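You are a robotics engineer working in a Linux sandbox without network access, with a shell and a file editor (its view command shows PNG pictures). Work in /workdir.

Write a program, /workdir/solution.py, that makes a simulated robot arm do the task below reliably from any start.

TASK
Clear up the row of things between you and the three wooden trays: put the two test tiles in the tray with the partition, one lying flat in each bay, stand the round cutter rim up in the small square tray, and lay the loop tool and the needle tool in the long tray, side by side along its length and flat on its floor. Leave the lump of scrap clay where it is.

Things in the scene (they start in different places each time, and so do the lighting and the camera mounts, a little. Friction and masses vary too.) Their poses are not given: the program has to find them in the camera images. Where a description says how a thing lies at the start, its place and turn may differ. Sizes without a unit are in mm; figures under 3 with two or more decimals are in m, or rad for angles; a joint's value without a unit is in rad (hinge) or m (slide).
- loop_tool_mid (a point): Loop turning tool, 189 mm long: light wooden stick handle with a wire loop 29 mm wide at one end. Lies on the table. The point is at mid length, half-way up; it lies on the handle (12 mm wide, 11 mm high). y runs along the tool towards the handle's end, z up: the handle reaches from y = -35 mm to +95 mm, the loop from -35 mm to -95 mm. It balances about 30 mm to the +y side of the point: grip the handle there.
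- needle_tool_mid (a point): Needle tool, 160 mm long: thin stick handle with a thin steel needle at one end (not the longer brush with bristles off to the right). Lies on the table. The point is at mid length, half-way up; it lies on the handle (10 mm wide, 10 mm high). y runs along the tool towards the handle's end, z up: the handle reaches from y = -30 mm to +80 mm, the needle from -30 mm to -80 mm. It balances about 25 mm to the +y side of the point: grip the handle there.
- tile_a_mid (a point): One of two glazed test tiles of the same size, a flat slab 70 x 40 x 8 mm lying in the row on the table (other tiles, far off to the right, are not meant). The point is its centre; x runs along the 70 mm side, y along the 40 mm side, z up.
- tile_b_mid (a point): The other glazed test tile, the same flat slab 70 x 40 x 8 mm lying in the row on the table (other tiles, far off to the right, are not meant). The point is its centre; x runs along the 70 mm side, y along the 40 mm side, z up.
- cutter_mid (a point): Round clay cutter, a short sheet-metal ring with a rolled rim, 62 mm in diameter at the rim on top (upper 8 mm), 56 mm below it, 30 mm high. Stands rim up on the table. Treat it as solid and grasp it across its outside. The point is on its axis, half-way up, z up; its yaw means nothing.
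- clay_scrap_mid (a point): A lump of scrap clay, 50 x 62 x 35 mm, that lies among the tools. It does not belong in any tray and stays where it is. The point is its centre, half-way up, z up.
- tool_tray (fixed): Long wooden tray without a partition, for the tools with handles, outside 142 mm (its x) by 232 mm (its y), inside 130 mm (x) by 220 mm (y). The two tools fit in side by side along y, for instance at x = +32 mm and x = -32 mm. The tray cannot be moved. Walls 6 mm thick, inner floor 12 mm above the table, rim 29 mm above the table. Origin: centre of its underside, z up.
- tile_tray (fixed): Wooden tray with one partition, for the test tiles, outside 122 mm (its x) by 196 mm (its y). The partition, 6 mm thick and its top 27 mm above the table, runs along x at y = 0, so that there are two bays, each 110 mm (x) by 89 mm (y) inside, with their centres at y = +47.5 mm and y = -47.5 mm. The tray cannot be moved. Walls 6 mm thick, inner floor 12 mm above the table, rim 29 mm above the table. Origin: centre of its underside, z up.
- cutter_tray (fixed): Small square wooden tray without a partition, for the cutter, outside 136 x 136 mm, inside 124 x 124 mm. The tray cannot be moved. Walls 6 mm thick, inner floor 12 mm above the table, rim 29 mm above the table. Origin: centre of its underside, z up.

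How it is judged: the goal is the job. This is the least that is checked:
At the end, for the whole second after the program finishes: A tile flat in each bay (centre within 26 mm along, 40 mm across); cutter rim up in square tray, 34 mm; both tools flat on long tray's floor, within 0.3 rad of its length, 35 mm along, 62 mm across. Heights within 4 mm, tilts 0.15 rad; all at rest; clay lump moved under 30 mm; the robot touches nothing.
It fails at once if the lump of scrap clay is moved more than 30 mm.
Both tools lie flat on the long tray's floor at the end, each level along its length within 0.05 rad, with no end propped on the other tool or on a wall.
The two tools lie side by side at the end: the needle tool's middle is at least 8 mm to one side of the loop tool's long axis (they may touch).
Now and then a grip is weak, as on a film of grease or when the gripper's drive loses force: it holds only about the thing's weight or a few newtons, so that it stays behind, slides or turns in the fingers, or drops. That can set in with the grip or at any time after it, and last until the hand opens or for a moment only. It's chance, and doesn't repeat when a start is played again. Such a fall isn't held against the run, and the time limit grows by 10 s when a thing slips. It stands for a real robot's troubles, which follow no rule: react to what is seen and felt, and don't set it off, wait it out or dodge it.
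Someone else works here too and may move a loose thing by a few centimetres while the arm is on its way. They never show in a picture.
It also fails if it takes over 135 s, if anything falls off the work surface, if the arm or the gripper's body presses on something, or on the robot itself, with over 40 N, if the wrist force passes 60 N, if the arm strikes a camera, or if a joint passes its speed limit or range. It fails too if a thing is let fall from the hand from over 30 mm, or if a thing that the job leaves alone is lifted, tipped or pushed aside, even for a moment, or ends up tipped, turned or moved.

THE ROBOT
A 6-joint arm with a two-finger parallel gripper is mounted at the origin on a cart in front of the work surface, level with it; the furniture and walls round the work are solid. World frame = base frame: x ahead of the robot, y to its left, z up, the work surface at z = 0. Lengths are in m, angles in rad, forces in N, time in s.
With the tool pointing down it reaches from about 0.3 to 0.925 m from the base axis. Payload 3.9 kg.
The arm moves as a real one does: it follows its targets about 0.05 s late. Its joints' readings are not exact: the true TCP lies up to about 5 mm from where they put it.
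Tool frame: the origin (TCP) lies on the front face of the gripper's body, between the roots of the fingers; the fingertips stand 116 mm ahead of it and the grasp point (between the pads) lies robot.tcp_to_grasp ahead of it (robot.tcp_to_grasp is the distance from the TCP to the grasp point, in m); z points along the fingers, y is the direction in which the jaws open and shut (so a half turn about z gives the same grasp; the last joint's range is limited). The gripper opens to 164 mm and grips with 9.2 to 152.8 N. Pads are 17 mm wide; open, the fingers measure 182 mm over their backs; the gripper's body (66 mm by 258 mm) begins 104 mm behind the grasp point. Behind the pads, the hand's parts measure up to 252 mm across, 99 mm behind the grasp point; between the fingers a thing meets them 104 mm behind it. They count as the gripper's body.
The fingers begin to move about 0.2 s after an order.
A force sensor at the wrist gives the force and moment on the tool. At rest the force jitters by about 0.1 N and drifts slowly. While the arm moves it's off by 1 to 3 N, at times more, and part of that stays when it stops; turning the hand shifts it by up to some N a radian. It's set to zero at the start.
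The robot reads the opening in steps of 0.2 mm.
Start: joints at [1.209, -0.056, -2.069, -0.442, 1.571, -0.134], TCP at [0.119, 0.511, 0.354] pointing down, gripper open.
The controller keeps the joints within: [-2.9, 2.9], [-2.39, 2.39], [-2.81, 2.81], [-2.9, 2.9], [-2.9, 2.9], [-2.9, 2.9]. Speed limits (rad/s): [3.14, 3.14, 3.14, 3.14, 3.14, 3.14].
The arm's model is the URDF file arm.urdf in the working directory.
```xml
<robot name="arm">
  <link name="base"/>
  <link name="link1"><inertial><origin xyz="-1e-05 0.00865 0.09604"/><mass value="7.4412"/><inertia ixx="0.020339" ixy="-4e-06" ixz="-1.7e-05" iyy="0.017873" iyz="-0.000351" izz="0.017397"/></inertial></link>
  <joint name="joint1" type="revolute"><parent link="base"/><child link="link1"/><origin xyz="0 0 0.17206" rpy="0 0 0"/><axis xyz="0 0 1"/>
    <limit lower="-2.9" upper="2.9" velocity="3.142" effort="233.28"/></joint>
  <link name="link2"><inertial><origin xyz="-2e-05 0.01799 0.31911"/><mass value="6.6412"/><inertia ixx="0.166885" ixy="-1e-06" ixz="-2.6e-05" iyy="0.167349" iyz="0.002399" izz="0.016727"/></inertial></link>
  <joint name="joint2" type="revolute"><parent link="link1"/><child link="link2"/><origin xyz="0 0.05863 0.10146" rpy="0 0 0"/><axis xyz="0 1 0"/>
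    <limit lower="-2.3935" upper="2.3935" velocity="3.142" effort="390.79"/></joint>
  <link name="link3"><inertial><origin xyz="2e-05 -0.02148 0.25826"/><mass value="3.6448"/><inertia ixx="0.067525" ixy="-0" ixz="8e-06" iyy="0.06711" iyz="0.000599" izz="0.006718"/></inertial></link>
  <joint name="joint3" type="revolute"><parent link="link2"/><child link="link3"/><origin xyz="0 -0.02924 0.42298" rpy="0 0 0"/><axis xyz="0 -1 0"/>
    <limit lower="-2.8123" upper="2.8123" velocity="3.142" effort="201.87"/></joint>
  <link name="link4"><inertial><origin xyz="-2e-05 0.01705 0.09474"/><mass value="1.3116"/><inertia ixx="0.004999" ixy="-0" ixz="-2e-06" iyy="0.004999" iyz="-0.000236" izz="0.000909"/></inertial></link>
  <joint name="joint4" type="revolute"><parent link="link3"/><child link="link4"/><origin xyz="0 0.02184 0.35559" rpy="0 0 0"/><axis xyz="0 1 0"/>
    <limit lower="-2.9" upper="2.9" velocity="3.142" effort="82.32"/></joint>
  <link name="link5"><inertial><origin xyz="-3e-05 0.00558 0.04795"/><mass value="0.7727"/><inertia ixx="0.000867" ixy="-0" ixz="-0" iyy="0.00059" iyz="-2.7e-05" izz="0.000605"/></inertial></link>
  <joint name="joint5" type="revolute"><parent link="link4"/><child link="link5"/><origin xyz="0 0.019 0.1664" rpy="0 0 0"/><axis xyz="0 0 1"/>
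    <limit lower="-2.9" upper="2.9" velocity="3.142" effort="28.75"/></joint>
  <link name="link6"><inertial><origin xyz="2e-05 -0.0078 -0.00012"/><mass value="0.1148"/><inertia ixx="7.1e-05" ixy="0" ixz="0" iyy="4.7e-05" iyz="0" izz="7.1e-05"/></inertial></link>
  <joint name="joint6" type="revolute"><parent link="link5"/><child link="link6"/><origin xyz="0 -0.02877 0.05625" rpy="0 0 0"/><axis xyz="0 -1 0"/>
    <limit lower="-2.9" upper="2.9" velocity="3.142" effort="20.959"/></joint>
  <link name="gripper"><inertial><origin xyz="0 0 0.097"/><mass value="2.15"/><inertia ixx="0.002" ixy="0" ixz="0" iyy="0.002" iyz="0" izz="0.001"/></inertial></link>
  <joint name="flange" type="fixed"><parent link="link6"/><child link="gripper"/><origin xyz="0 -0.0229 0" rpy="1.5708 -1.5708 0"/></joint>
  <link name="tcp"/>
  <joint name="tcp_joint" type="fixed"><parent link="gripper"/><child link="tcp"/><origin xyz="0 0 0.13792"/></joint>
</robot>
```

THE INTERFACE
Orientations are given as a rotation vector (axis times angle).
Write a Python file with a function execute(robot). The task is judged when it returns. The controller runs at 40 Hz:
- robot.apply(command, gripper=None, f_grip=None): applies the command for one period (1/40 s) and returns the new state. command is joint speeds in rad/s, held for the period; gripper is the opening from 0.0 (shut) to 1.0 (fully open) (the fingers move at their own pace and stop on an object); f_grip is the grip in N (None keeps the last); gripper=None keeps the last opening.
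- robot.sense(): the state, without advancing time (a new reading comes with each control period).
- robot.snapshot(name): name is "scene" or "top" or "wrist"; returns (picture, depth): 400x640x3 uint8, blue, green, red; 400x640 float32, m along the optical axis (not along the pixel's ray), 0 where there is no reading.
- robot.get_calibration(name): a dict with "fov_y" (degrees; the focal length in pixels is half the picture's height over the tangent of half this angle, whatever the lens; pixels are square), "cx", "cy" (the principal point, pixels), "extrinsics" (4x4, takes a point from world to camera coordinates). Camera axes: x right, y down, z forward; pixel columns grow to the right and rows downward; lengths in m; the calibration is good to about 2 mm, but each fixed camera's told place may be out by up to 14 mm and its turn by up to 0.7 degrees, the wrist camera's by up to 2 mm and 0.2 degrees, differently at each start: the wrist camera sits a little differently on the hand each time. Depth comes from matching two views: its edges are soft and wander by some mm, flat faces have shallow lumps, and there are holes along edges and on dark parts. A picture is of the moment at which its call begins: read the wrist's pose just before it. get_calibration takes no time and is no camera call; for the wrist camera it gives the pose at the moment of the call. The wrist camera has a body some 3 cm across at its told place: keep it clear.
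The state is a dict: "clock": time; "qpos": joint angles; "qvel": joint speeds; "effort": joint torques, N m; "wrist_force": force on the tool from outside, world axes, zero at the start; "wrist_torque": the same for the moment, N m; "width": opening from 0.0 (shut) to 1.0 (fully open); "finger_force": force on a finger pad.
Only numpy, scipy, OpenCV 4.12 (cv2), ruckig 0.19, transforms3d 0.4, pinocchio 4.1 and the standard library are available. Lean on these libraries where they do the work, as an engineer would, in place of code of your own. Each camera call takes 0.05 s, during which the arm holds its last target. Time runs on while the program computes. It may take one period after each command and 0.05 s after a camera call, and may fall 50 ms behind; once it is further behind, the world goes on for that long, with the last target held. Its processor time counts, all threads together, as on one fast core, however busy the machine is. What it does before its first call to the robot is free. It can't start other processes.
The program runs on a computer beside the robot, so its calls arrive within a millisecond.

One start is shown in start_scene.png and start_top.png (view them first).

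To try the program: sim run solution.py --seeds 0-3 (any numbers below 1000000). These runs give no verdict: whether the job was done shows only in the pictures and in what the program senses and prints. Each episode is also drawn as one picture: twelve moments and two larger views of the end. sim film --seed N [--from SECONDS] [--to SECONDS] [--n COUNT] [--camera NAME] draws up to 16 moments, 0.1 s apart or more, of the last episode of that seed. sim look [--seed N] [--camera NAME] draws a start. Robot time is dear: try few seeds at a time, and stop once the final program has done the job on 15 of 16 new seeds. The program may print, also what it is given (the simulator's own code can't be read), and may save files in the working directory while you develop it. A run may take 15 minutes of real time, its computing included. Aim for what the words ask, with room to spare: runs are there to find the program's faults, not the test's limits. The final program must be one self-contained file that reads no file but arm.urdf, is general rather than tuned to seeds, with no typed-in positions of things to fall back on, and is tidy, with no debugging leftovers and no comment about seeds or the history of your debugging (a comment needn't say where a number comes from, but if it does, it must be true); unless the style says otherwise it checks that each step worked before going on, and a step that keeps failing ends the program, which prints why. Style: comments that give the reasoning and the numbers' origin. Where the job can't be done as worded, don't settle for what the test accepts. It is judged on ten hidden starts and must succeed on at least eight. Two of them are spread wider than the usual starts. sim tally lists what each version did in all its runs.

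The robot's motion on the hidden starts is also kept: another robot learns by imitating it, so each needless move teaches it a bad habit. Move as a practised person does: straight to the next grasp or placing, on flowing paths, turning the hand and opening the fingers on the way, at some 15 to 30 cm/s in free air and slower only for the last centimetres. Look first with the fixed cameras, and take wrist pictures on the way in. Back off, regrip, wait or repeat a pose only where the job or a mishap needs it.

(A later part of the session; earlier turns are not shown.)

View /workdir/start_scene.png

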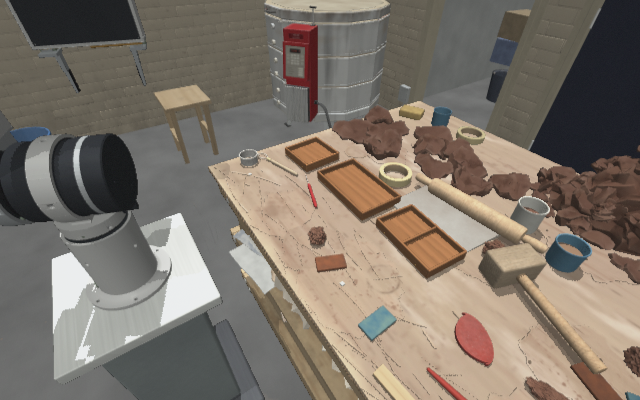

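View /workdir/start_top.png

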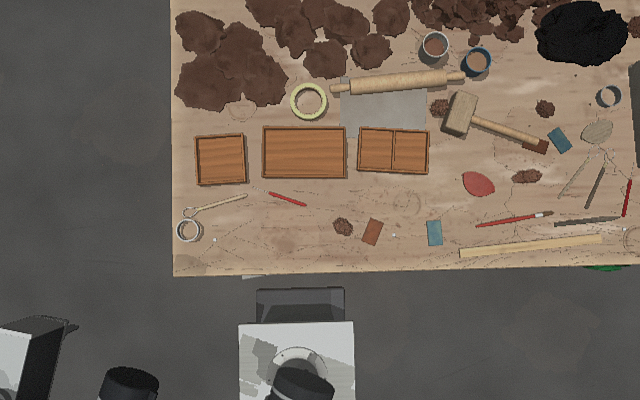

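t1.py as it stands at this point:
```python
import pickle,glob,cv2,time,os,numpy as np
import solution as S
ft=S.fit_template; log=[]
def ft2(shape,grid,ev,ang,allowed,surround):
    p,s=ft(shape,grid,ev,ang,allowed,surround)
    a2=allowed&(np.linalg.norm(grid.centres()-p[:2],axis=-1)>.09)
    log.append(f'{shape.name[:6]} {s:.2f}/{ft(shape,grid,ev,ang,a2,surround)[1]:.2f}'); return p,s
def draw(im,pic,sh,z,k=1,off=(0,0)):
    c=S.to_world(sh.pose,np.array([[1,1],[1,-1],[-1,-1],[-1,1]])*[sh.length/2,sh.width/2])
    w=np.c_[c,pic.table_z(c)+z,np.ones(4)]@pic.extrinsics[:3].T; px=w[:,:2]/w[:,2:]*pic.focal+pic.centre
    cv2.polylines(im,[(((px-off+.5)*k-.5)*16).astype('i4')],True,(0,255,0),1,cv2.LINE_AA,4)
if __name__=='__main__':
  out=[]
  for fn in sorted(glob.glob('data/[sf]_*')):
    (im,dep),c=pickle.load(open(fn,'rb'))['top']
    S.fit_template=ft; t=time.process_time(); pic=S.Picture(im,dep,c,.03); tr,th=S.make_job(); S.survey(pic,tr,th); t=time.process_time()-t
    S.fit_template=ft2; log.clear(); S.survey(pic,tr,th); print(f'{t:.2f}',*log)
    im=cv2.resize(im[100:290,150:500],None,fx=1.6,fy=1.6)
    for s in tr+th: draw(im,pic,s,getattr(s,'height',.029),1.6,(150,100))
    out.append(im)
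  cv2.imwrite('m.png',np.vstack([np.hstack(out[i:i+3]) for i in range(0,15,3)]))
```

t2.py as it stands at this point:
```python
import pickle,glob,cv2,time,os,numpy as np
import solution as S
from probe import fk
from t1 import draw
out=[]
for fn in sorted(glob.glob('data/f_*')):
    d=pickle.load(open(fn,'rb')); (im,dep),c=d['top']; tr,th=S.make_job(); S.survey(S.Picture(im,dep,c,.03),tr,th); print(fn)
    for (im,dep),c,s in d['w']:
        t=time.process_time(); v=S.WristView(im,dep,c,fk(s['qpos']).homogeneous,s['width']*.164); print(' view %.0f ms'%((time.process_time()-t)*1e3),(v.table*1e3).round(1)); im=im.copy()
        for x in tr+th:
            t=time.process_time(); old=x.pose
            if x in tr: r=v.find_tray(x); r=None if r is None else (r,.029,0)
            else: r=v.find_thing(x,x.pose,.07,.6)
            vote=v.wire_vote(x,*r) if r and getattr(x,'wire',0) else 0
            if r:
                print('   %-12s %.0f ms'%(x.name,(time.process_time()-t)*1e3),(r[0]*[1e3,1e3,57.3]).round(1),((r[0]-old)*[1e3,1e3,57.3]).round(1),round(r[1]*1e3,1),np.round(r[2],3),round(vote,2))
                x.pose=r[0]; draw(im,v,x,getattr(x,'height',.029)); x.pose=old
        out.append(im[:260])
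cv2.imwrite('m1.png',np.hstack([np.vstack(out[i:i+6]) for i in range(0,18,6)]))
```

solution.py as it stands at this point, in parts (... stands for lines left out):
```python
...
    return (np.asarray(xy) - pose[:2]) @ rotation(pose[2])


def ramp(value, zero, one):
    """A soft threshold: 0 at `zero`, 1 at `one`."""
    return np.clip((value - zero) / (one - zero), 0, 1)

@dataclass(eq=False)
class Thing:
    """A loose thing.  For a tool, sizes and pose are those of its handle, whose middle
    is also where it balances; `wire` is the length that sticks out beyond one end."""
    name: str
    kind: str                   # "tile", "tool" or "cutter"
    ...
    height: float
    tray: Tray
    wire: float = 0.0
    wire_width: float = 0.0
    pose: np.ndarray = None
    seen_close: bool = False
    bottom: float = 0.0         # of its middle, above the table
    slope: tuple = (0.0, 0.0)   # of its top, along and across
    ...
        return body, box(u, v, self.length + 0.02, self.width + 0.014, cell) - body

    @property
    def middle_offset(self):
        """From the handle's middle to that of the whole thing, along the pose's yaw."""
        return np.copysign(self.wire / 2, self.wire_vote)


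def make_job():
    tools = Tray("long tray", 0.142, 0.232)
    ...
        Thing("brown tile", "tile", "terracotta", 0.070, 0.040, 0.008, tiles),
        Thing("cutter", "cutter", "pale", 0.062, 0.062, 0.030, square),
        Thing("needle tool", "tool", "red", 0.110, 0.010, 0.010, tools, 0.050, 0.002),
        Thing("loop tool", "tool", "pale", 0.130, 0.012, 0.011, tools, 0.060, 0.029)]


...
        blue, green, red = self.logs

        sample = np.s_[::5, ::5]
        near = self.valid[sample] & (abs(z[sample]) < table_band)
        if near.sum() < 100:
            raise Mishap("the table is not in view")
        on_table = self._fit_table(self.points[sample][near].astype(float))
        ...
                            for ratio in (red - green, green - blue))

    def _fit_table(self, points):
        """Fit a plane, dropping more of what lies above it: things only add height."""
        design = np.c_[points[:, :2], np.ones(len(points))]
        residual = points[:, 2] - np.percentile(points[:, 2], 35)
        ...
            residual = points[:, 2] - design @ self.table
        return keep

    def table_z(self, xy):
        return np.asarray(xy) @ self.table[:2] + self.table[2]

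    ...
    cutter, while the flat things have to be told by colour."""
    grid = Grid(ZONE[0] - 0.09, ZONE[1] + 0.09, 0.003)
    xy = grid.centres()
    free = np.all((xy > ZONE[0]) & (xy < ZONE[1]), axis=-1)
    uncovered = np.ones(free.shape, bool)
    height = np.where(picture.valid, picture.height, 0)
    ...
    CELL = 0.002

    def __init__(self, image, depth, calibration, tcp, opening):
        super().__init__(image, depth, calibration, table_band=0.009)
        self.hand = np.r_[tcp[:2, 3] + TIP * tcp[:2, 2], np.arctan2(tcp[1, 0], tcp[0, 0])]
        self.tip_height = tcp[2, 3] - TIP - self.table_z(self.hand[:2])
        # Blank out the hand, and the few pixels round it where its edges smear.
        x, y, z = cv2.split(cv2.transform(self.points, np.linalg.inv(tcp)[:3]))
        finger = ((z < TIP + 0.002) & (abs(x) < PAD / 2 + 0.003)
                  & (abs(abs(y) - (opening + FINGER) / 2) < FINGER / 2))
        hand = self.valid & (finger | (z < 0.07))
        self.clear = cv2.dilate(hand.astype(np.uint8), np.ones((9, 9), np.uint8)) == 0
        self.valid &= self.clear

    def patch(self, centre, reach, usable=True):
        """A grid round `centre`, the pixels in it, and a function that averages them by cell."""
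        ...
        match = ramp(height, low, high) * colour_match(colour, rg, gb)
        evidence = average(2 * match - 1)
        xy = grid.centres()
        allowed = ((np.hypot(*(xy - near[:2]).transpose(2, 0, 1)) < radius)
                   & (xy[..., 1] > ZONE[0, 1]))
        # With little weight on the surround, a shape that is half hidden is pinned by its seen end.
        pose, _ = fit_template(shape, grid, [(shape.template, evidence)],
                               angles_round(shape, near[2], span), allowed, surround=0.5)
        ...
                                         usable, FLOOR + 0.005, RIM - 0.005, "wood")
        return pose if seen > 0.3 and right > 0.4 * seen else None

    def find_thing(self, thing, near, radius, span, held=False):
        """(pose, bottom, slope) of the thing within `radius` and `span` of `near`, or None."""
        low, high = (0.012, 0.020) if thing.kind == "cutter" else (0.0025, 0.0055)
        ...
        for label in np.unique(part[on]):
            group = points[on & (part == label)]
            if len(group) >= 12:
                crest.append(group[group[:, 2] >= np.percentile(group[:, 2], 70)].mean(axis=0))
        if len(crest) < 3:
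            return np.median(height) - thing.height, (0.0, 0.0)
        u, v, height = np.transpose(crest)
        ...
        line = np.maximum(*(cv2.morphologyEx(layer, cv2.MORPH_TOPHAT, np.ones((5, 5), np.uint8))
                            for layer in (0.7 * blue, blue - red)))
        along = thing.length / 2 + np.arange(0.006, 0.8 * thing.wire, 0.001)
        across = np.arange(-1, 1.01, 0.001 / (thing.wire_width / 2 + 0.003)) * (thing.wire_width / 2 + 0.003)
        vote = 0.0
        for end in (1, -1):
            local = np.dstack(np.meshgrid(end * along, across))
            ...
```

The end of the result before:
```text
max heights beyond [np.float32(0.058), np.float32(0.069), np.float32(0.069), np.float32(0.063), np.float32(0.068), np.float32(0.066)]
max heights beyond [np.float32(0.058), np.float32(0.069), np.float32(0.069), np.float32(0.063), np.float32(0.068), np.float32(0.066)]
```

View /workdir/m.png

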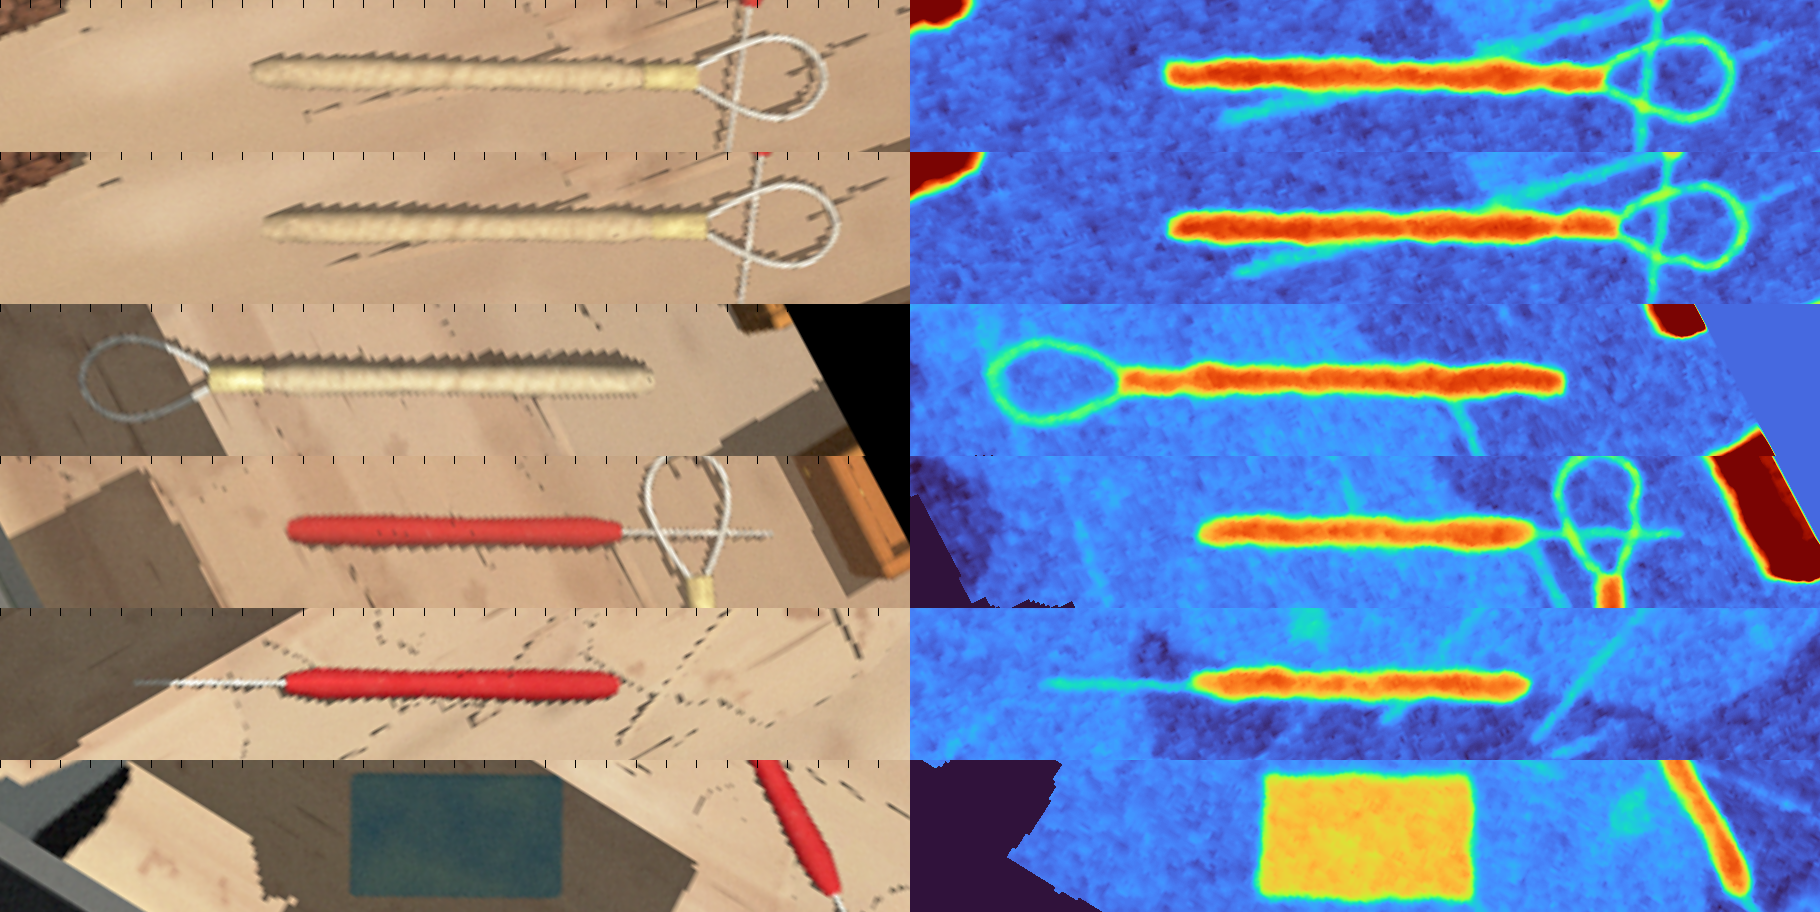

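```bash
cd /workdir; python3 - <<'E'
s=open('solution.py').read()
def rep(a,b):
    global s
    assert s.count(a)==1,a
    s=s.replace(a,b)
rep('''    """A loose thing.  For a tool, sizes and pose are those of its handle, whose middle
    is also where it balances; `wire` is the length that sticks out beyond one end."""''','''    """A loose thing.  For a tool, sizes and pose are those of its handle, and `wire` is
    the length that sticks out beyond one end."""''')
rep('''    wire_width: float = 0.0
''','''    wire_width: float = 0.0
    balance: float = 0.0        # from the handle's middle, away from the wire
''')
rep('''    @property
    def middle_offset(self):
        """From the handle's middle to that of the whole thing, along the pose's yaw."""
        return np.copysign(self.wire / 2, self.wire_vote)
''','''    @property
    def wire_side(self):
        return 1 if self.wire_vote >= 0 else -1

    @property
    def middle(self):
        """The middle of the whole thing, wire included."""
        return to_world(self.pose, [self.wire_side * self.wire / 2, 0])
''')
rep('''        Thing("loop tool", "tool", "pale", 0.130, 0.012, 0.011, tools, 0.060, 0.029)]''','''        # In the pictures a 17 mm ferrule looks like more of the loop tool's 130 mm handle.
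        Thing("loop tool", "tool", "pale", 0.147, 0.012, 0.011, tools, 0.042, 0.029, 0.0085)]''')
rep('''        near = self.valid[sample] & (abs(z[sample]) < table_band)
''','''        near = (self.valid[sample] & (abs(z[sample]) < table_band)
                & (red[sample] - blue[sample] < 0.65))      # the trays' floors are more orange
''')
a=s.index('        """Fit a plane, dropping'); b=s.index('    def table_z')
s=s[:a]+'''        """Fit the table's plane and return which points lie on it.

        Things only add height, so first comes the plane that has a tenth of the points
        below it (quantile regression), then a plain fit to the points next to that."""
        design, z = np.c_[points[:, :2], np.ones(len(points))], points[:, 2]
        residual = z - np.percentile(z, 10)
        for _ in range(15):
            weighted = design.T * np.where(residual > 0, 0.1, 0.9) / np.maximum(abs(residual), 2e-4)
            residual = z - design @ np.linalg.solve(weighted @ design, weighted @ z)
        scatter = max(-np.median(residual[residual <= 0]), 0.0002)
        keep = (residual > -4 * scatter) & (residual < 6 * scatter)
        self.table = np.linalg.lstsq(design[keep], z[keep], rcond=None)[0]
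        return keep

'''+s[b:]
rep("table_band=0.009","table_band=0.013")
rep('''        self.hand = np.r_[tcp[:2, 3] + TIP * tcp[:2, 2], np.arctan2(tcp[1, 0], tcp[0, 0])]
        self.tip_height = tcp[2, 3] - TIP - self.table_z(self.hand[:2])
        # Blank out the hand, and the few pixels round it where its edges smear.
''','''        self.hand, tip_z = hand_pose(tcp)
        self.tip_height = tip_z - self.table_z(self.hand[:2])
        # Blank out the hand, and the pixels round it where its depth smears into the table's.
''')
rep('''        self.valid &= self.clear
''','''        jump = cv2.morphologyEx(z, cv2.MORPH_GRADIENT, np.ones((3, 3), np.uint8))
        self.valid &= self.clear & (jump < 0.045)
''')
rep('''def ramp(value''','''def hand_pose(tcp):
    """The fingertips' pose over the table and their z, from the TCP's 4x4 frame."""
    tip = tcp[:3, 3] + TIP * tcp[:3, 2]
    return np.r_[tip[:2], np.arctan2(tcp[1, 0], tcp[0, 0])], tip[2]


def in_zone(xy):
    return np.all((xy > ZONE[0]) & (xy < ZONE[1]), axis=-1)


def ramp(value''')
rep("free = np.all((xy > ZONE[0]) & (xy < ZONE[1]), axis=-1)","free = in_zone(xy)")
rep('''        allowed = ((np.hypot(*(xy - near[:2]).transpose(2, 0, 1)) < radius)
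                   & (xy[..., 1] > ZONE[0, 1]))
''','''        allowed = (np.linalg.norm(xy - near[:2], axis=-1) < radius) & in_zone(xy)
''')
rep('''                crest.append(group[group[:, 2] >= np.percentile(group[:, 2], 70)].mean(axis=0))
''','''                level = np.percentile(group[:, 2], 50 if thing.kind == "tile" else 85)
                crest.append([*group[:, :2].mean(axis=0), level])
''')
rep('''        across = np.arange(-1, 1.01, 0.001 / (thing.wire_width / 2 + 0.003)) * (thing.wire_width / 2 + 0.003)
''','''        across = np.arange(-thing.wire_width / 2 - 0.003, thing.wire_width / 2 + 0.0035, 0.001)
''')
s+='''
    def obstacles(self, centre, reach):
        """Points (x, y, height) round `centre`, one per cell that is seen."""
        grid, pixels, average = self.patch(centre, reach)
        height = average(self.height.take(pixels))
        raised = height > 0.003
        return np.c_[grid.centres()[raised], height[raised]]


# ========================================================================== motion

class Axes:
    """A jerk-limited reference for some coordinates, which can be re-aimed at any time."""

    def __init__(self, position, acceleration, jerk):
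        n = len(position)
        self.generator, self.input, self.output = Ruckig(n, DT), InputParameter(n), OutputParameter(n)
        self.input.max_acceleration, self.input.max_jerk = acceleration, jerk
        self.input.synchronization = Synchronization.Phase      # a straight line from rest
        self.halt(position)

    def halt(self, position):
        self.input.current_position = self.input.target_position = list(position)
        self.input.current_velocity = self.input.current_acceleration = [0.0] * len(position)
        self.input.max_velocity = [1.0] * len(position)
        self.time_left = 0.0

    @property
    def position(self):
        return np.array(self.input.current_position)

    def aim(self, target, speed):
        self.input.target_position, self.input.max_velocity = list(target), list(speed)
        self.time_left = np.inf         # known after the next step

    def step(self):
        self.generator.update(self.input, self.output)
        self.output.pass_to_input(self.input)
        self.time_left = max(self.output.trajectory.duration - self.output.time, 0.0)


class Arm:
    """Moves the hand.  Travel over the table and height have a reference each, so that
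    rising, crossing and sinking overlap into one arc."""

    def __init__(self, robot):
        self.robot = robot
        self.model = pin.buildModelFromUrdf("arm.urdf")
        self.data = self.model.createData()
        self.frame = self.model.getFrameId("tcp")
        self.state = robot.sense()
        self.q = np.array(self.state["qpos"], float)    # the controller's target
        pose, z = hand_pose(self.tcp(self.q))
        self.travel = Axes(pose, [0.9, 0.9, 5.0], [6.0, 6.0, 30.0])
        self.lift = Axes([z], [1.0], [8.0])
        self.table_z = 0.0      # where the joint readings put the table under the hand
        self.goal_height, self.climb_speed, self.sinking = z, SPEED, False
        self.opening, self.grip = STROKE, GRIP
        self.forces = []        # upward force on the hand, one reading a period
        self.watch = None       # called after every period; may raise a Mishap

    def tcp(self, q):
        pin.framesForwardKinematics(self.model, self.data, q)
        return self.data.oMf[self.frame].homogeneous.copy()

    def _joints_for(self, pose, z):
        c, s = np.cos(pose[2]), np.sin(pose[2])
        down = np.array([[c, s, 0], [s, -c, 0], [0, 0, -1]])
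        q = self.q.copy()
        for _ in range(3):      # Newton steps; the last target is a close start
            tcp = self.tcp(q)
            error = np.r_[np.r_[pose[:2], z + TIP] - tcp[:3, 3], pin.log3(down @ tcp[:3, :3].T)]
            jacobian = pin.computeFrameJacobian(self.model, self.data, q, self.frame,
                                                pin.LOCAL_WORLD_ALIGNED)
            q += jacobian.T @ np.linalg.solve(jacobian @ jacobian.T + 1e-6 * np.eye(6), error)
        return q

    @property
    def pose(self):
        return self.travel.position

    @property
    def height(self):
        return self.lift.position[0] - self.table_z

    @property
    def width(self):
        return self.state["width"] * STROKE

    def turn_cost(self, xy, yaw):
        """How far the hand must turn to have this yaw at `xy`; infinite if joint 6 cannot."""
        shoulder = np.arctan2(xy[1], xy[0]) - np.arcsin(0.07 / np.hypot(*xy))   # 70 mm: the URDF's side offsets
        wrist = abs(shoulder - yaw)
        return abs(yaw - self.pose[2]) + 0.1 * wrist if wrist < WRIST_RANGE else np.inf

    def go(self, pose):
        way = abs(pose[:2] - self.pose[:2])
        speed = SPEED * max(way.max() / max(np.hypot(*way), 1e-9), 0.7)     # the limit is per axis
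        self.travel.aim(pose, [speed, speed, TURN_SPEED])

    def level(self, height, speed=0.22):
        self.goal_height, self.climb_speed, self.sinking = height, speed, False

    def sink(self, height):
        """Go down, slowing towards the end, and among the things only once lined up."""
        self.goal_height, self.sinking = height, True

    def step(self):
        goal, speed = self.goal_height, self.climb_speed
        if self.sinking:
            speed = min(0.17, 0.025 + 4 * abs(self.height - goal))
            if self.travel.time_left > 0.25:    # with less time left it is within 1 cm, and closing fast
                goal = max(goal, min(CLEAR_Z, self.height))
        self.lift.aim([goal + self.table_z], [speed])
        self.travel.step()
        self.lift.step()
        command = (self._joints_for(self.pose, self.lift.position[0]) - self.q) / DT
        command /= max(1.0, abs(command).max() / 2.8)       # the joints' limit is 3.14 rad/s
        self.q += command * DT
        self.state = self.robot.apply(command, gripper=self.opening / STROKE, f_grip=self.grip)
        self.forces.append(self.state["wrist_force"][2])
        if self.watch:
            self.watch()

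    def until(self, done, timeout=8.0):
        for _ in range(int(timeout / DT)):
            self.step()
            if done():
                return
        raise Mishap("a move did not finish")

    def settle(self):
        self.until(lambda: self.travel.time_left == 0 and self.lift.time_left == 0)

    def touch_down(self, height, almost=lambda: None):
        """Sink to `height`, or until the hand meets something.  Returns how far short it stopped.

        `almost` is called in the last 2 mm, which take about as long as the fingers need to react."""
        self.sink(height)
        rest = np.median(self.forces[-16:])

        def down():
            if self.height - height < 0.002:
                almost()
            return self.forces[-1] - rest > TOUCH or self.height - height < 0.0002
        self.until(down)
        if self.forces[-1] - rest <= TOUCH:
            return 0.0
        # The reference runs ahead of the arm; take it back to where the arm really is.
        self.lift.halt([hand_pose(self.tcp(self.state["qpos"]))[1]])
        self.level(self.height)
        return self.height - height

    def look(self):
        state = self.robot.sense()
        calibration = self.robot.get_calibration("wrist")
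        image, depth = self.robot.snapshot("wrist")
        view = WristView(image, depth, calibration, self.tcp(state["qpos"]), state["width"] * STROKE)
        self.table_z = view.table_z(view.hand[:2])
        return view


# ========================================================================= the job

@dataclass
class Grasp:
    along: float        # from the thing's pose, along its yaw
    turn: float         # the hand's yaw less the thing's
    span: float         # of the thing between the fingers
    gap: float          # left between each finger and the thing on the way down

    def hand(self, thing):
        return np.r_[to_world(thing.pose, [self.along, 0]), thing.pose[2] + self.turn]


class Job:
    def __init__(self, robot):
        self.trays, self.things = make_job()
        self.arm = Arm(robot)
        calibration = robot.get_calibration("top")
        survey(Picture(*robot.snapshot("top"), calibration, table_band=0.03), self.trays, self.things)

    def run(self):
        arm = self.arm
        while todo := [t for t in self.things if not t.placed and t.attempts < ATTEMPTS]:
            if arm.state["clock"] > TIME_LIMIT - 12:    # one more thing would not be done in time
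                break
            # What has gone astray is dealt with at once, as it may lie in the way; then the nearest.
            thing = min(todo, key=lambda t: (t.attempts == 0, t.lost,
                                             np.linalg.norm(t.pose[:2] - arm.pose[:2])))
            thing.attempts += 1
            try:
                if thing.lost:
                    self.search(thing)
                if not thing.placed:
                    self.put_away(thing, self.pick(thing))
            except Mishap as mishap:
                print(f"{arm.state['clock']:.1f} s, {thing.name}: {mishap}")
                self.back_off()
        arm.level(max(arm.height, CARRY_Z + 0.03))
        arm.settle()
        left = [t.name for t in self.things if not t.placed]
        if left:
            raise GiveUp("could not put away: " + ", ".join(left))

    def back_off(self):
        """Stop crossing the table, and rise clear of the things."""
        arm = self.arm
        arm.watch = None
        arm.go(arm.pose + 0.2 * np.array(arm.travel.input.current_velocity))    # about the way to brake
        arm.level(max(arm.height, LOOK_Z))
        arm.until(lambda: arm.height > CLEAR_Z)

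    # ---- keeping the map up to date ----

    def move_on_map(self, shape, pose):
        """Take over a pose from the wrist camera.  The top camera's error is much the same
        everywhere, so what only it has seen shifts along with a tray or with the very first find."""
        everything = self.trays + self.things
        if not shape.seen_close and (shape in self.trays or not any(s.seen_close for s in everything)):
            shift = np.r_[pose[:2] - shape.pose[:2], 0]
            for other in everything:
                if not other.seen_close:
                    other.pose = other.pose + shift
        shape.pose, shape.seen_close = pose, True

    def refind_tray(self, view, tray):
        pose = view.find_tray(tray)
        if pose is not None:
            self.move_on_map(tray, pose)
        return pose is not None

    def refind(self, view, thing, radius, span):
        found = view.find_thing(thing, thing.pose, radius, span)
        if found is None:
            return False
        pose, thing.bottom, thing.slope = found
        if thing.wire:
            if abs(pose[2] - thing.pose[2]) > 1.0:      # the ends can no longer be matched up
                thing.wire_vote = 0.0
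            thing.wire_vote += view.wire_vote(thing, *found)
        self.move_on_map(thing, pose)
        thing.lost = False
        return True

    def search(self, thing):
        """Look for a thing from ever higher up: first where it was last, then over the whole row."""
        arm = self.arm
        thing.wire_vote = 0.0
        here = np.r_[np.clip(thing.pose[:2], ZONE[0] + 0.1, ZONE[1] - 0.1), arm.pose[2]]
        overview = np.r_[ZONE[0, 0] + 0.2, 0.0, 0.0]    # sees 14 cm back and 29 cm ahead
        for pose, height, radius in ((here, 0.15, 0.15), (here, 0.26, 0.3), (overview, 0.32, 0.9)):
            if np.isfinite(arm.turn_cost(pose[:2], pose[2])):
                arm.go(pose)
            arm.level(height)
            arm.settle()
            view = arm.look()
            if self.refind(view, thing, radius, np.pi / 2):
                self.review(view, thing)
                return
        raise Mishap("it is nowhere to be seen")

    def review(self, view, thing):
        """Judge a thing just seen, and again those that it may have knocked."""
        for other in self.things:
            if other.placed and other.tray.covers(thing.pose[:2], 0.05):
                if self.refind(view, other, 0.03, 0.3):
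                    other.placed = self.lies_right(other)
        if thing.tray.covers(thing.pose[:2], 0.03) and not thing.tray.seen_close:
            self.refind_tray(view, thing.tray)
        thing.placed = self.lies_right(thing)

    # ---- where things belong ----

    def side(self, thing):
        """Which bay or lane of its tray the thing is in, as -1 or 1."""
        x, y = to_local(thing.tray.pose, thing.middle)
        return np.sign(y if thing.kind == "tile" else x)

    def free_sides(self, thing):
        taken = [self.side(other) for other in self.things
                 if other is not thing and other.tray is thing.tray and other.placed]
        return [side for side in (-1, 1) if side not in taken]

    def lies_right(self, thing):
        """Flat on its tray's floor, in a place of its own?  The limits are inside those of
        the task, and the slopes' are a few times their scatter in the pictures."""
        tray = thing.tray
        x, y = to_local(tray.pose, thing.middle)
        level = np.hypot(*thing.slope) < {"tile": 0.08, "cutter": 0.13, "tool": 0.035}[thing.kind]
        if not (level and abs(thing.bottom - FLOOR) < 0.004):
            return False
        if thing.kind == "cutter":
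            return np.hypot(x, y) < 0.028
        if self.side(thing) not in self.free_sides(thing):
            return False
        if thing.kind == "tile":
            return abs(x) < 0.034 and abs(abs(y) - BAY_OFFSET) < 0.022
        skew = abs(wrap(thing.pose[2] - tray.pose[2] - np.pi / 2, np.pi))
        room = abs(x) - skew * (thing.length + thing.wire) / 2     # from the tray's middle line
        return skew < 0.15 and abs(y) < 0.02 and room > 0.012 and abs(x) < 0.059

    def placing_pose(self, thing, side, in_hand, yaw):
        """The hand's pose that brings the thing, held at the pose `in_hand`, to its place."""
        spot = {"tile": [0, side * BAY_OFFSET], "tool": [side * LANE_OFFSET, 0], "cutter": [0, 0]}
        middle = to_world(in_hand, [thing.wire_side * thing.wire / 2, 0])
        return np.r_[to_world(thing.tray.pose, spot[thing.kind]) - rotation(yaw) @ middle, yaw]

    def placing_yaws(self, thing, in_hand):
        """Hand yaws that lay a tile along its bay or a tool along the tray."""
        if thing.kind == "cutter":
            return self.arm.pose[2] + np.arange(-1.0, 1.01, 0.25)
        yaw = thing.tray.pose[2] + (np.pi / 2 if thing.kind == "tool" else 0) - in_hand[2]
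        return wrap(yaw, np.pi) + np.pi * np.arange(-2, 3)

    # ---- picking ----

    def tip_height(self, thing, grasp):
        """As deep as is safe: 2 mm over what a flat thing lies on, which takes in the wrist
        camera's 2 mm; for the cutter, with the rim well up on the 24 mm long pads."""
        if thing.kind == "cutter":
            return max(thing.bottom, 0.0) + 0.010
        bottom = thing.bottom + thing.slope[0] * grasp.along
        for support in (0.0, FLOOR):    # these are known better than the thing's height is seen
            if abs(bottom - support) < 0.003:
                bottom = support
        return max(bottom, 0.0) + 0.002

    def choose_grasp(self, thing, view=None):
        """The grasp nearest the balance, with the least turning, that has room for the fingers."""
        arm = self.arm
        if thing.kind == "cutter":
            first = arm.travel.input.target_position[2] - thing.pose[2]
            options = [(0.0, first + turn, thing.width, 0.0) for turn in np.arange(-1.6, 1.61, 0.2)]
        else:
            first = np.pi * np.round((arm.pose[2] - thing.pose[2]) / np.pi)
            turns = first + np.pi * np.arange(-1, 2)
            balance = -np.clip(thing.wire_vote * 4, -1, 1) * thing.balance
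            shifts = np.arange(-3, 4) * (0.012 if thing.kind == "tool" else 0.007)
            options = [(balance + shift, turn, thing.width, 40 * abs(shift))
                       for shift in shifts for turn in turns]
            if thing.kind == "tile":    # end to end is second best: less room in the bay
                options += [(0.0, turn + np.pi / 2, thing.length, 2.5) for turn in turns]
        points = np.empty((0, 3)) if view is None else view.obstacles(thing.pose[:2], 0.075)
        u, v = to_local(thing.pose, points[:, :2]).T
        own = (np.hypot(u, v) < thing.width / 2 + 0.004 if thing.kind == "cutter" else
               (abs(u) < thing.length / 2 + 0.003) & (abs(v) < thing.width / 2 + 0.003))
        points = points[~own]

        def cost(grasp, handicap):
            hand = grasp.hand(thing)
            x, y = abs(to_local(hand, points[:, :2])).T
            # Under the fingers or between them, with 3 mm to spare.  Wires look 4 mm high.
            in_way = (x < PAD / 2 + 0.003) & (y < grasp.span / 2 + grasp.gap + FINGER + 0.003)
            blocked = ramp(points[in_way, 2] - self.tip_height(thing, grasp), 0.001, 0.008).sum()
            return arm.turn_cost(hand[:2], hand[2]) + handicap + 0.5 * blocked
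        grasps = [(Grasp(along, turn, span, gap), handicap + extra)
                  for along, turn, span, handicap in options
                  for gap, extra in ((0.009, 0.0), (0.004, 1.0))]
        return min(grasps, key=lambda option: cost(*option))[0]

    def pick(self, thing):
        """Swoop down on the thing and close the fingers on it.  Returns the grasp."""
        arm = self.arm

        def head_for(grasp):
            arm.go(grasp.hand(thing))
            arm.opening = grasp.span + 2 * grasp.gap

        def relocate(radius, span):
            view = arm.look()
            if not (self.refind(view, thing, radius, span) or self.refind(view, thing, 0.1, np.pi / 2)):
                thing.lost = True
                raise Mishap("it is not where it was")
            arm.step()          # keep the arm fed between two computations
            return view

        head_for(self.choose_grasp(thing))
        arm.step()
        # From high up, lose the height evenly along the way.
        pace = (arm.height - LOOK_Z) / max(arm.travel.time_left - 0.3, 0.3)
        arm.level(LOOK_Z, min(max(pace, 0.05), 0.22) if pace > 0 else 0.22)
        arm.until(lambda: arm.travel.time_left < 0.35 and abs(arm.height - LOOK_Z) < 0.02)
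        arm.sink(CLEAR_Z)
        arm.until(lambda: arm.travel.time_left < 0.2)
        grasp = self.choose_grasp(thing, relocate(0.07, 0.5))
        head_for(grasp)

        # A last look from just above, in case someone has moved it meanwhile.
        arm.sink(max(self.tip_height(thing, grasp), 0.02))
        arm.until(lambda: arm.height < CLEAR_Z + 0.02 and arm.travel.time_left < 0.25)
        before = thing.pose
        view = relocate(0.05, 0.3)
        if np.linalg.norm(thing.pose[:2] - before[:2]) > 0.008 or abs(thing.pose[2] - before[2]) > 0.1:
            grasp = self.choose_grasp(thing, view)
        head_for(grasp)

        def close():
            arm.opening, arm.grip = 0.0, GRIP
        if abs(arm.width - arm.opening) > 0.01:     # the fingers need 0.2 s more than the descent gives
            arm.sink(max(CLEAR_Z, self.tip_height(thing, grasp)))
            arm.until(lambda: abs(arm.width - arm.opening) < 0.01)
        if arm.touch_down(self.tip_height(thing, grasp), close) > 0.004:
            raise Mishap("a finger landed on something")
        close()
        widths = []

        def shut():
            widths.append(arm.width)
            return (len(widths) > 3 and abs(widths[-1] - widths[-3]) < 0.0003
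                    and (arm.state["finger_force"] > GRIP / 2 or len(widths) > 0.6 / DT))
        arm.until(shut)
        if abs(arm.width - grasp.span) > 0.005:
            self.let_go(grasp.span + 2 * grasp.gap)
            raise Mishap(f"the fingers closed to {widths[-1] * 1000:.0f} mm, not on it")
        return grasp

    # ---- placing ----

    def let_go(self, opening):
        arm = self.arm
        held = arm.width
        arm.watch, arm.opening = None, max(opening, held + 0.008)
        arm.until(lambda: arm.width > held + 0.004)

    def put_away(self, thing, grasp):
        """Carry the thing to its place, set it down, and check it on the way out."""
        arm, tray = self.arm, thing.tray
        hand = grasp.hand(thing)
        in_hand = np.r_[to_local(hand, thing.pose[:2]), -grasp.turn]
        start, held = arm.height, arm.width
        depth = start - (self.tip_height(thing, grasp) - (0.010 if thing.kind == "cutter" else 0.002))

        def still_held():
            if arm.width > held - 0.003:
                if arm.height > start + 0.01:
                    now = hand_pose(arm.tcp(arm.state["qpos"]))[0]
                    thing.pose = np.r_[to_world(now, in_hand[:2]), arm.pose[2] + in_hand[2]]
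            elif arm.width < held - max(0.005, held / 5):
                thing.lost, arm.opening = True, held + 2 * grasp.gap
                raise Mishap("it slipped out of the fingers")
        arm.watch = still_held
        arm.level(CARRY_Z + depth - 0.002)
        arm.until(lambda: arm.height > min(start + 0.025, CLEAR_Z))

        def effort(choice):
            pose = self.placing_pose(thing, choice[0], in_hand, choice[1])
            return arm.turn_cost(pose[:2], pose[2]) + np.linalg.norm(pose[:2] - arm.pose[:2])
        side, yaw = min(((side, yaw) for side in self.free_sides(thing)
                         for yaw in self.placing_yaws(thing, in_hand)), key=effort)
        arm.go(self.placing_pose(thing, side, in_hand, yaw))
        arm.until(lambda: arm.travel.time_left < 0.2 and arm.height > CARRY_Z - 0.005)

        # One picture shows both the tray and whether the thing has slid or turned in the fingers.
        view = arm.look()
        if not self.refind_tray(view, tray) and not tray.seen_close:
            raise GiveUp(f"the {tray.name} is not where the top camera showed it")
        arm.step()
        expected = np.r_[to_world(view.hand, in_hand[:2]), view.hand[2] + in_hand[2]]
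        found = view.find_thing(thing, expected, 0.03, 0.1, held=True)
        if found is not None and thing.kind != "cutter":
            in_hand[0] = to_local(view.hand, found[0][:2])[0]
            if thing.wire:
                thing.wire_vote += view.wire_vote(thing, *found)
            if np.hypot(*found[2]) > 0.08:
                arm.grip = LIGHT_GRIP       # so that the floor can turn it flat again
        yaw = min(self.placing_yaws(thing, in_hand), key=lambda option: abs(option - yaw)) \\
            if thing.kind != "cutter" else yaw
        arm.go(self.placing_pose(thing, side, in_hand, yaw))
        arm.touch_down(FLOOR + depth)
        self.let_go(held + 0.011)

        arm.level(LOOK_Z)
        arm.until(lambda: arm.height > CLEAR_Z)
        view = arm.look()
        if not self.refind(view, thing, 0.03, 0.3):
            thing.lost = True
            raise Mishap("it is not where it was set down")
        arm.step()
        self.review(view, thing)
        if not thing.placed:
            raise Mishap("it does not lie right in the tray")


def execute(robot):
    try:
        Job(robot).run()
    except (GiveUp, Mishap) as reason:
        print(f"Stopped: {reason}")
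    else:
        print("All five things are in their trays.")
'''
open('solution.py','w').write(s)
E
python3 t1.py | cut -c1-170; python3 t2.py | grep -E "view|loop|blue"
cat > dbg_tail.py <<'E'

# ---- development harness ----
import pickle,time,traceback
_L={'steps':[],'views':[],'ev':[]}
def _wrap(cls,name,fmt):
    f=getattr(cls,name)
    def g(self,*a,**k):
        t=time.process_time(); r=f(self,*a,**k)
        _L['ev'].append(f"{_R[0].sense()['clock']:6.2f} {name} {(time.process_time()-t)*1e3:.0f}ms "+fmt(self,r,*a,**k)); return r
    setattr(cls,name,g)
_R=[None]
_p=lambda p: 'None' if p is None else str((np.array(p)*[1e3,1e3,57.3]).round(1))
_wrap(WristView,'find_thing',lambda s,r,t,near,*a,**k: f"{t.name} {k} tip {s.tip_height*1e3:.0f} "+('None' if r is None else f"{_p(r[0])} d{_p(r[0]-near)} b {r[1]*1e3:.1f} {np.round(r[2],3)}"))
_wrap(WristView,'find_tray',lambda s,r,t: f"{t.name} "+('None' if r is None else f"{_p(r)} d{_p(r-t.pose)}"))
_wrap(WristView,'wire_vote',lambda s,r,t,*a: f"{r:.2f} (had {t.wire_vote:.2f})")
_wrap(Job,'choose_grasp',lambda s,r,t,*a: f"{t.name} {r.along:.3f} {r.turn:.2f} {r.span} {r.gap}")
_wrap(Job,'lies_right',lambda s,r,t: f"{t.name} {r} {(to_local(t.tray.pose,t.middle)*1e3).round(1)}")
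_wrap(Job,'pick',lambda s,r,t: f"width {s.arm.width*1e3:.1f} f {s.arm.state['finger_force']:.1f}")
_wrap(Arm,'touch_down',lambda s,r,h,*a: f"h {h*1e3:.1f} short {r*1e3:.1f} tz {s.table_z*1e3:.1f}")
class _Rob:
    def __init__(s,r): s.r=r
    def sense(s): return s.r.sense()
    def get_calibration(s,n): return s.r.get_calibration(n)
    def snapshot(s,n):
        st=s.r.sense(); c=s.r.get_calibration(n); x=s.r.snapshot(n); _L['views'].append((n,x,c,st)); return x
    def apply(s,c,**k):
        k=_HOOK(s,k); st=s.r.apply(c,**k); _L['steps'].append((st,c,k)); return st
_HOOK=lambda s,k:k
_ex=execute
def execute(robot):
    _R[0]=robot
    try: _ex(_Rob(robot))
    except Exception: traceback.print_exc(); print(traceback.format_exc())
    fn=f'data/r_{time.time_ns()%10**13}'; print(fn)
    pickle.dump(_L,open(fn+'.pkl','wb')); open(fn+'.txt','w').write('\n'.join(_L['ev'])+'\n')
E
cat > go.sh <<'E'
cat solution.py dbg_tail.py $2 > dbg.py; sim run dbg.py --seeds $1
E
```

```text
0.41 long t 0.55/0.39 tile t 0.57/0.29 square 0.57/0.08 blue t 0.88/0.01 brown  0.88/0.03 cutter 0.64/0.03 needle 0.73/0.28 loop t 0.62/0.21
0.38 long t 0.58/0.39 tile t 0.55/0.30 square 0.58/0.09 blue t 0.87/0.01 brown  0.87/0.00 cutter 0.57/0.06 needle 0.71/0.12 loop t 0.37/0.18
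0.39 long t 0.53/0.42 tile t 0.57/0.27 square 0.58/0.08 blue t 0.88/0.02 brown  0.86/0.01 cutter 0.53/0.05 needle 0.74/0.21 loop t 0.61/0.21
0.42 long t 0.57/0.41 tile t 0.54/0.27 square 0.57/0.08 blue t 0.87/0.02 brown  0.83/0.00 cutter 0.50/0.04 needle 0.68/0.16 loop t 0.65/0.26
0.41 long t 0.57/0.39 tile t 0.54/0.28 square 0.60/0.08 blue t 0.87/0.00 brown  0.74/0.02 cutter 0.60/0.06 needle 0.74/0.20 loop t 0.47/0.18
0.41 long t 0.57/0.40 tile t 0.52/0.28 square 0.54/0.07 blue t 0.89/0.01 brown  0.87/0.01 cutter 0.54/0.06 needle 0.71/0.24 loop t 0.43/0.19
0.42 long t 0.58/0.42 tile t 0.60/0.29 square 0.60/0.07 blue t 0.86/0.00 brown  0.76/0.01 cutter 0.59/0.05 needle 0.64/0.17 loop t 0.53/0.22
0.40 long t 0.61/0.39 tile t 0.54/0.28 square 0.57/0.07 blue t 0.87/0.01 brown  0.85/0.00 cutter 0.50/0.04 needle 0.73/0.28 loop t 0.62/0.22
0.39 long t 0.61/0.40 tile t 0.57/0.27 square 0.53/0.07 blue t 0.85/0.00 brown  0.72/0.01 cutter 0.57/0.06 needle 0.63/0.15 loop t 0.67/0.23
0.41 long t 0.59/0.40 tile t 0.61/0.28 square 0.59/0.07 blue t 0.87/0.00 brown  0.74/0.00 cutter 0.62/0.04 needle 0.71/0.16 loop t 0.55/0.20
0.40 long t 0.53/0.41 tile t 0.59/0.29 square 0.55/0.08 blue t 0.87/0.01 brown  0.88/0.01 cutter 0.55/0.05 needle 0.67/0.13 loop t 0.59/0.23
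0.39 long t 0.54/0.41 tile t 0.54/0.29 square 0.59/0.07 blue t 0.88/0.02 brown  0.83/0.00 cutter 0.40/0.06 needle 0.74/0.26 loop t 0.43/0.19
0.39 long t 0.58/0.41 tile t 0.57/0.28 square 0.60/0.08 blue t 0.86/0.00 brown  0.85/0.00 cutter 0.63/0.07 needle 0.63/0.28 loop t 0.42/0.17
0.41 long t 0.58/0.42 tile t 0.55/0.27 square 0.55/0.06 blue t 0.89/0.01 brown  0.85/0.03 cutter 0.56/0.06 needle 0.74/0.08 loop t 0.41/0.25
0.40 long t 0.56/0.40 tile t 0.59/0.29 square 0.60/0.07 blue t 0.81/0.00 brown  0.78/0.02 cutter 0.59/0.08 needle 0.70/0.27 loop t 0.40/0.18
 view 8 ms [-7.6 -5.6  0.3]
   blue tile    7 ms [492.9 -80.8 -73.1] [  9.6 -21.6   0. ] 1.2 [-0.004  0.001] 0
   loop tool    23 ms [480.7  97.1 -69.5] [  8.6 -19.2   0.7] 0.4 [-0.007  0.   ] 1.0
 view 14 ms [-10.2  -4.6   0.9]
   blue tile    9 ms [492.  -79.4 -73.1] [  8.7 -20.3   0. ] 1.1 [-0.004 -0.004] 0
   loop tool    23 ms [480.   97.6 -69.5] [  7.8 -18.7   0.7] 0.2 [-0.006  0.   ] 1.0
 view 7 ms [-12.5  -1.9   1.5]
   blue tile    9 ms [491.  -78.  -72.3] [  7.7 -18.8   0.7] 0.9 [-0.001  0.004] 0
   loop tool    21 ms [478.2 102.  -70.2] [  6.1 -14.3   0. ] 0.4 [-0.006  0.   ] 1.0
 view 7 ms [-11.2   5.3   2.1]
   blue tile    8 ms [489.6 -74.6 -73.1] [  6.3 -15.5   0. ] 1.0 [0.005 0.002] 0
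 view 5 ms [-6.7  0.9  0.1]
 view 7 ms [-9.4 -3.8  2. ]
   loop tool    21 ms [476.6  98.8 -68.8] [  4.4 -17.4   1.4] 0.2 [-0.004  0.   ] 0.45
 view 7 ms [-7.7 -4.8  1.9]
   loop tool    22 ms [385.8 286.9  25.8] [-0.  10.3  0. ] 0.4 [0.007 0.   ] -0.51
 view 6 ms [-10.9  -4.1   2.8]
   blue tile    8 ms [ 391.  -224.    59.4] [-0.8  8.4  0.7] 0.4 [0.005 0.003] 0
   loop tool    22 ms [386.3 288.5  25.8] [ 0.5 11.9  0. ] 0.3 [0.008 0.   ] -0.45
 view 6 ms [-13.3  -1.6   3.4]
   blue tile    9 ms [ 377.4 -201.8   58.7] [-14.5  30.6   0. ] 0.2 [0.002 0.005] 0
   loop tool    22 ms [382.4 289.1  26.5] [-3.4 12.5  0.7] 0.1 [0.009 0.   ] 0.0
 view 6 ms [-11.6   5.9   4. ]
   blue tile    8 ms [ 376.3 -200.7   58. ] [-15.5  31.8  -0.7] 0.7 [0.003 0.001] 0
 view 7 ms [-6.1  1.4  1.3]
 view 4 ms [-10.   -3.6   3.9]
   loop tool    23 ms [381.  286.5  25.8] [-4.8  9.9  0. ] 0.5 [0.007 0.   ] -0.45
 view 7 ms [-6.7 -7.6 -0.9]
   blue tile    8 ms [449.2  89.8  31.5] [  3.9 -18.1   0. ] 1.3 [-0.002 -0.003] 0
   loop tool    23 ms [458.2 -17.4  27.9] [-10.1  -9.8   0. ] 0.3 [0.006 0.   ] -0.86
 view 5 ms [-9.1 -6.7 -0.7]
   blue tile    8 ms [448.7  90.   31.5] [  3.3 -17.9   0. ] 1.2 [ 0.001 -0.002] 0
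   loop tool    22 ms [458.2 -15.4  27.9] [-10.2  -7.7   0. ] 0.1 [0.008 0.   ] -0.96
 view 6 ms [-12.5  -4.4   0.3]
   blue tile    9 ms [448.2  93.3  32.2] [  2.8 -14.7   0.7] 1.1 [0.001 0.007] 0
   loop tool    22 ms [456.7 -13.5  27.9] [-11.7  -5.9   0. ] -0.0 [0.008 0.   ] -0.89
 view 7 ms [-10.4   2.9  -0.1]
   loop tool    21 ms [454.1  -9.   27.9] [-14.3  -1.3   0. ] 0.1 [0.008 0.   ] -0.89
 view 4 ms [-6.7 -1.1 -1.5]
 view 5 ms [-6.9 -3.9 -0.6]
```

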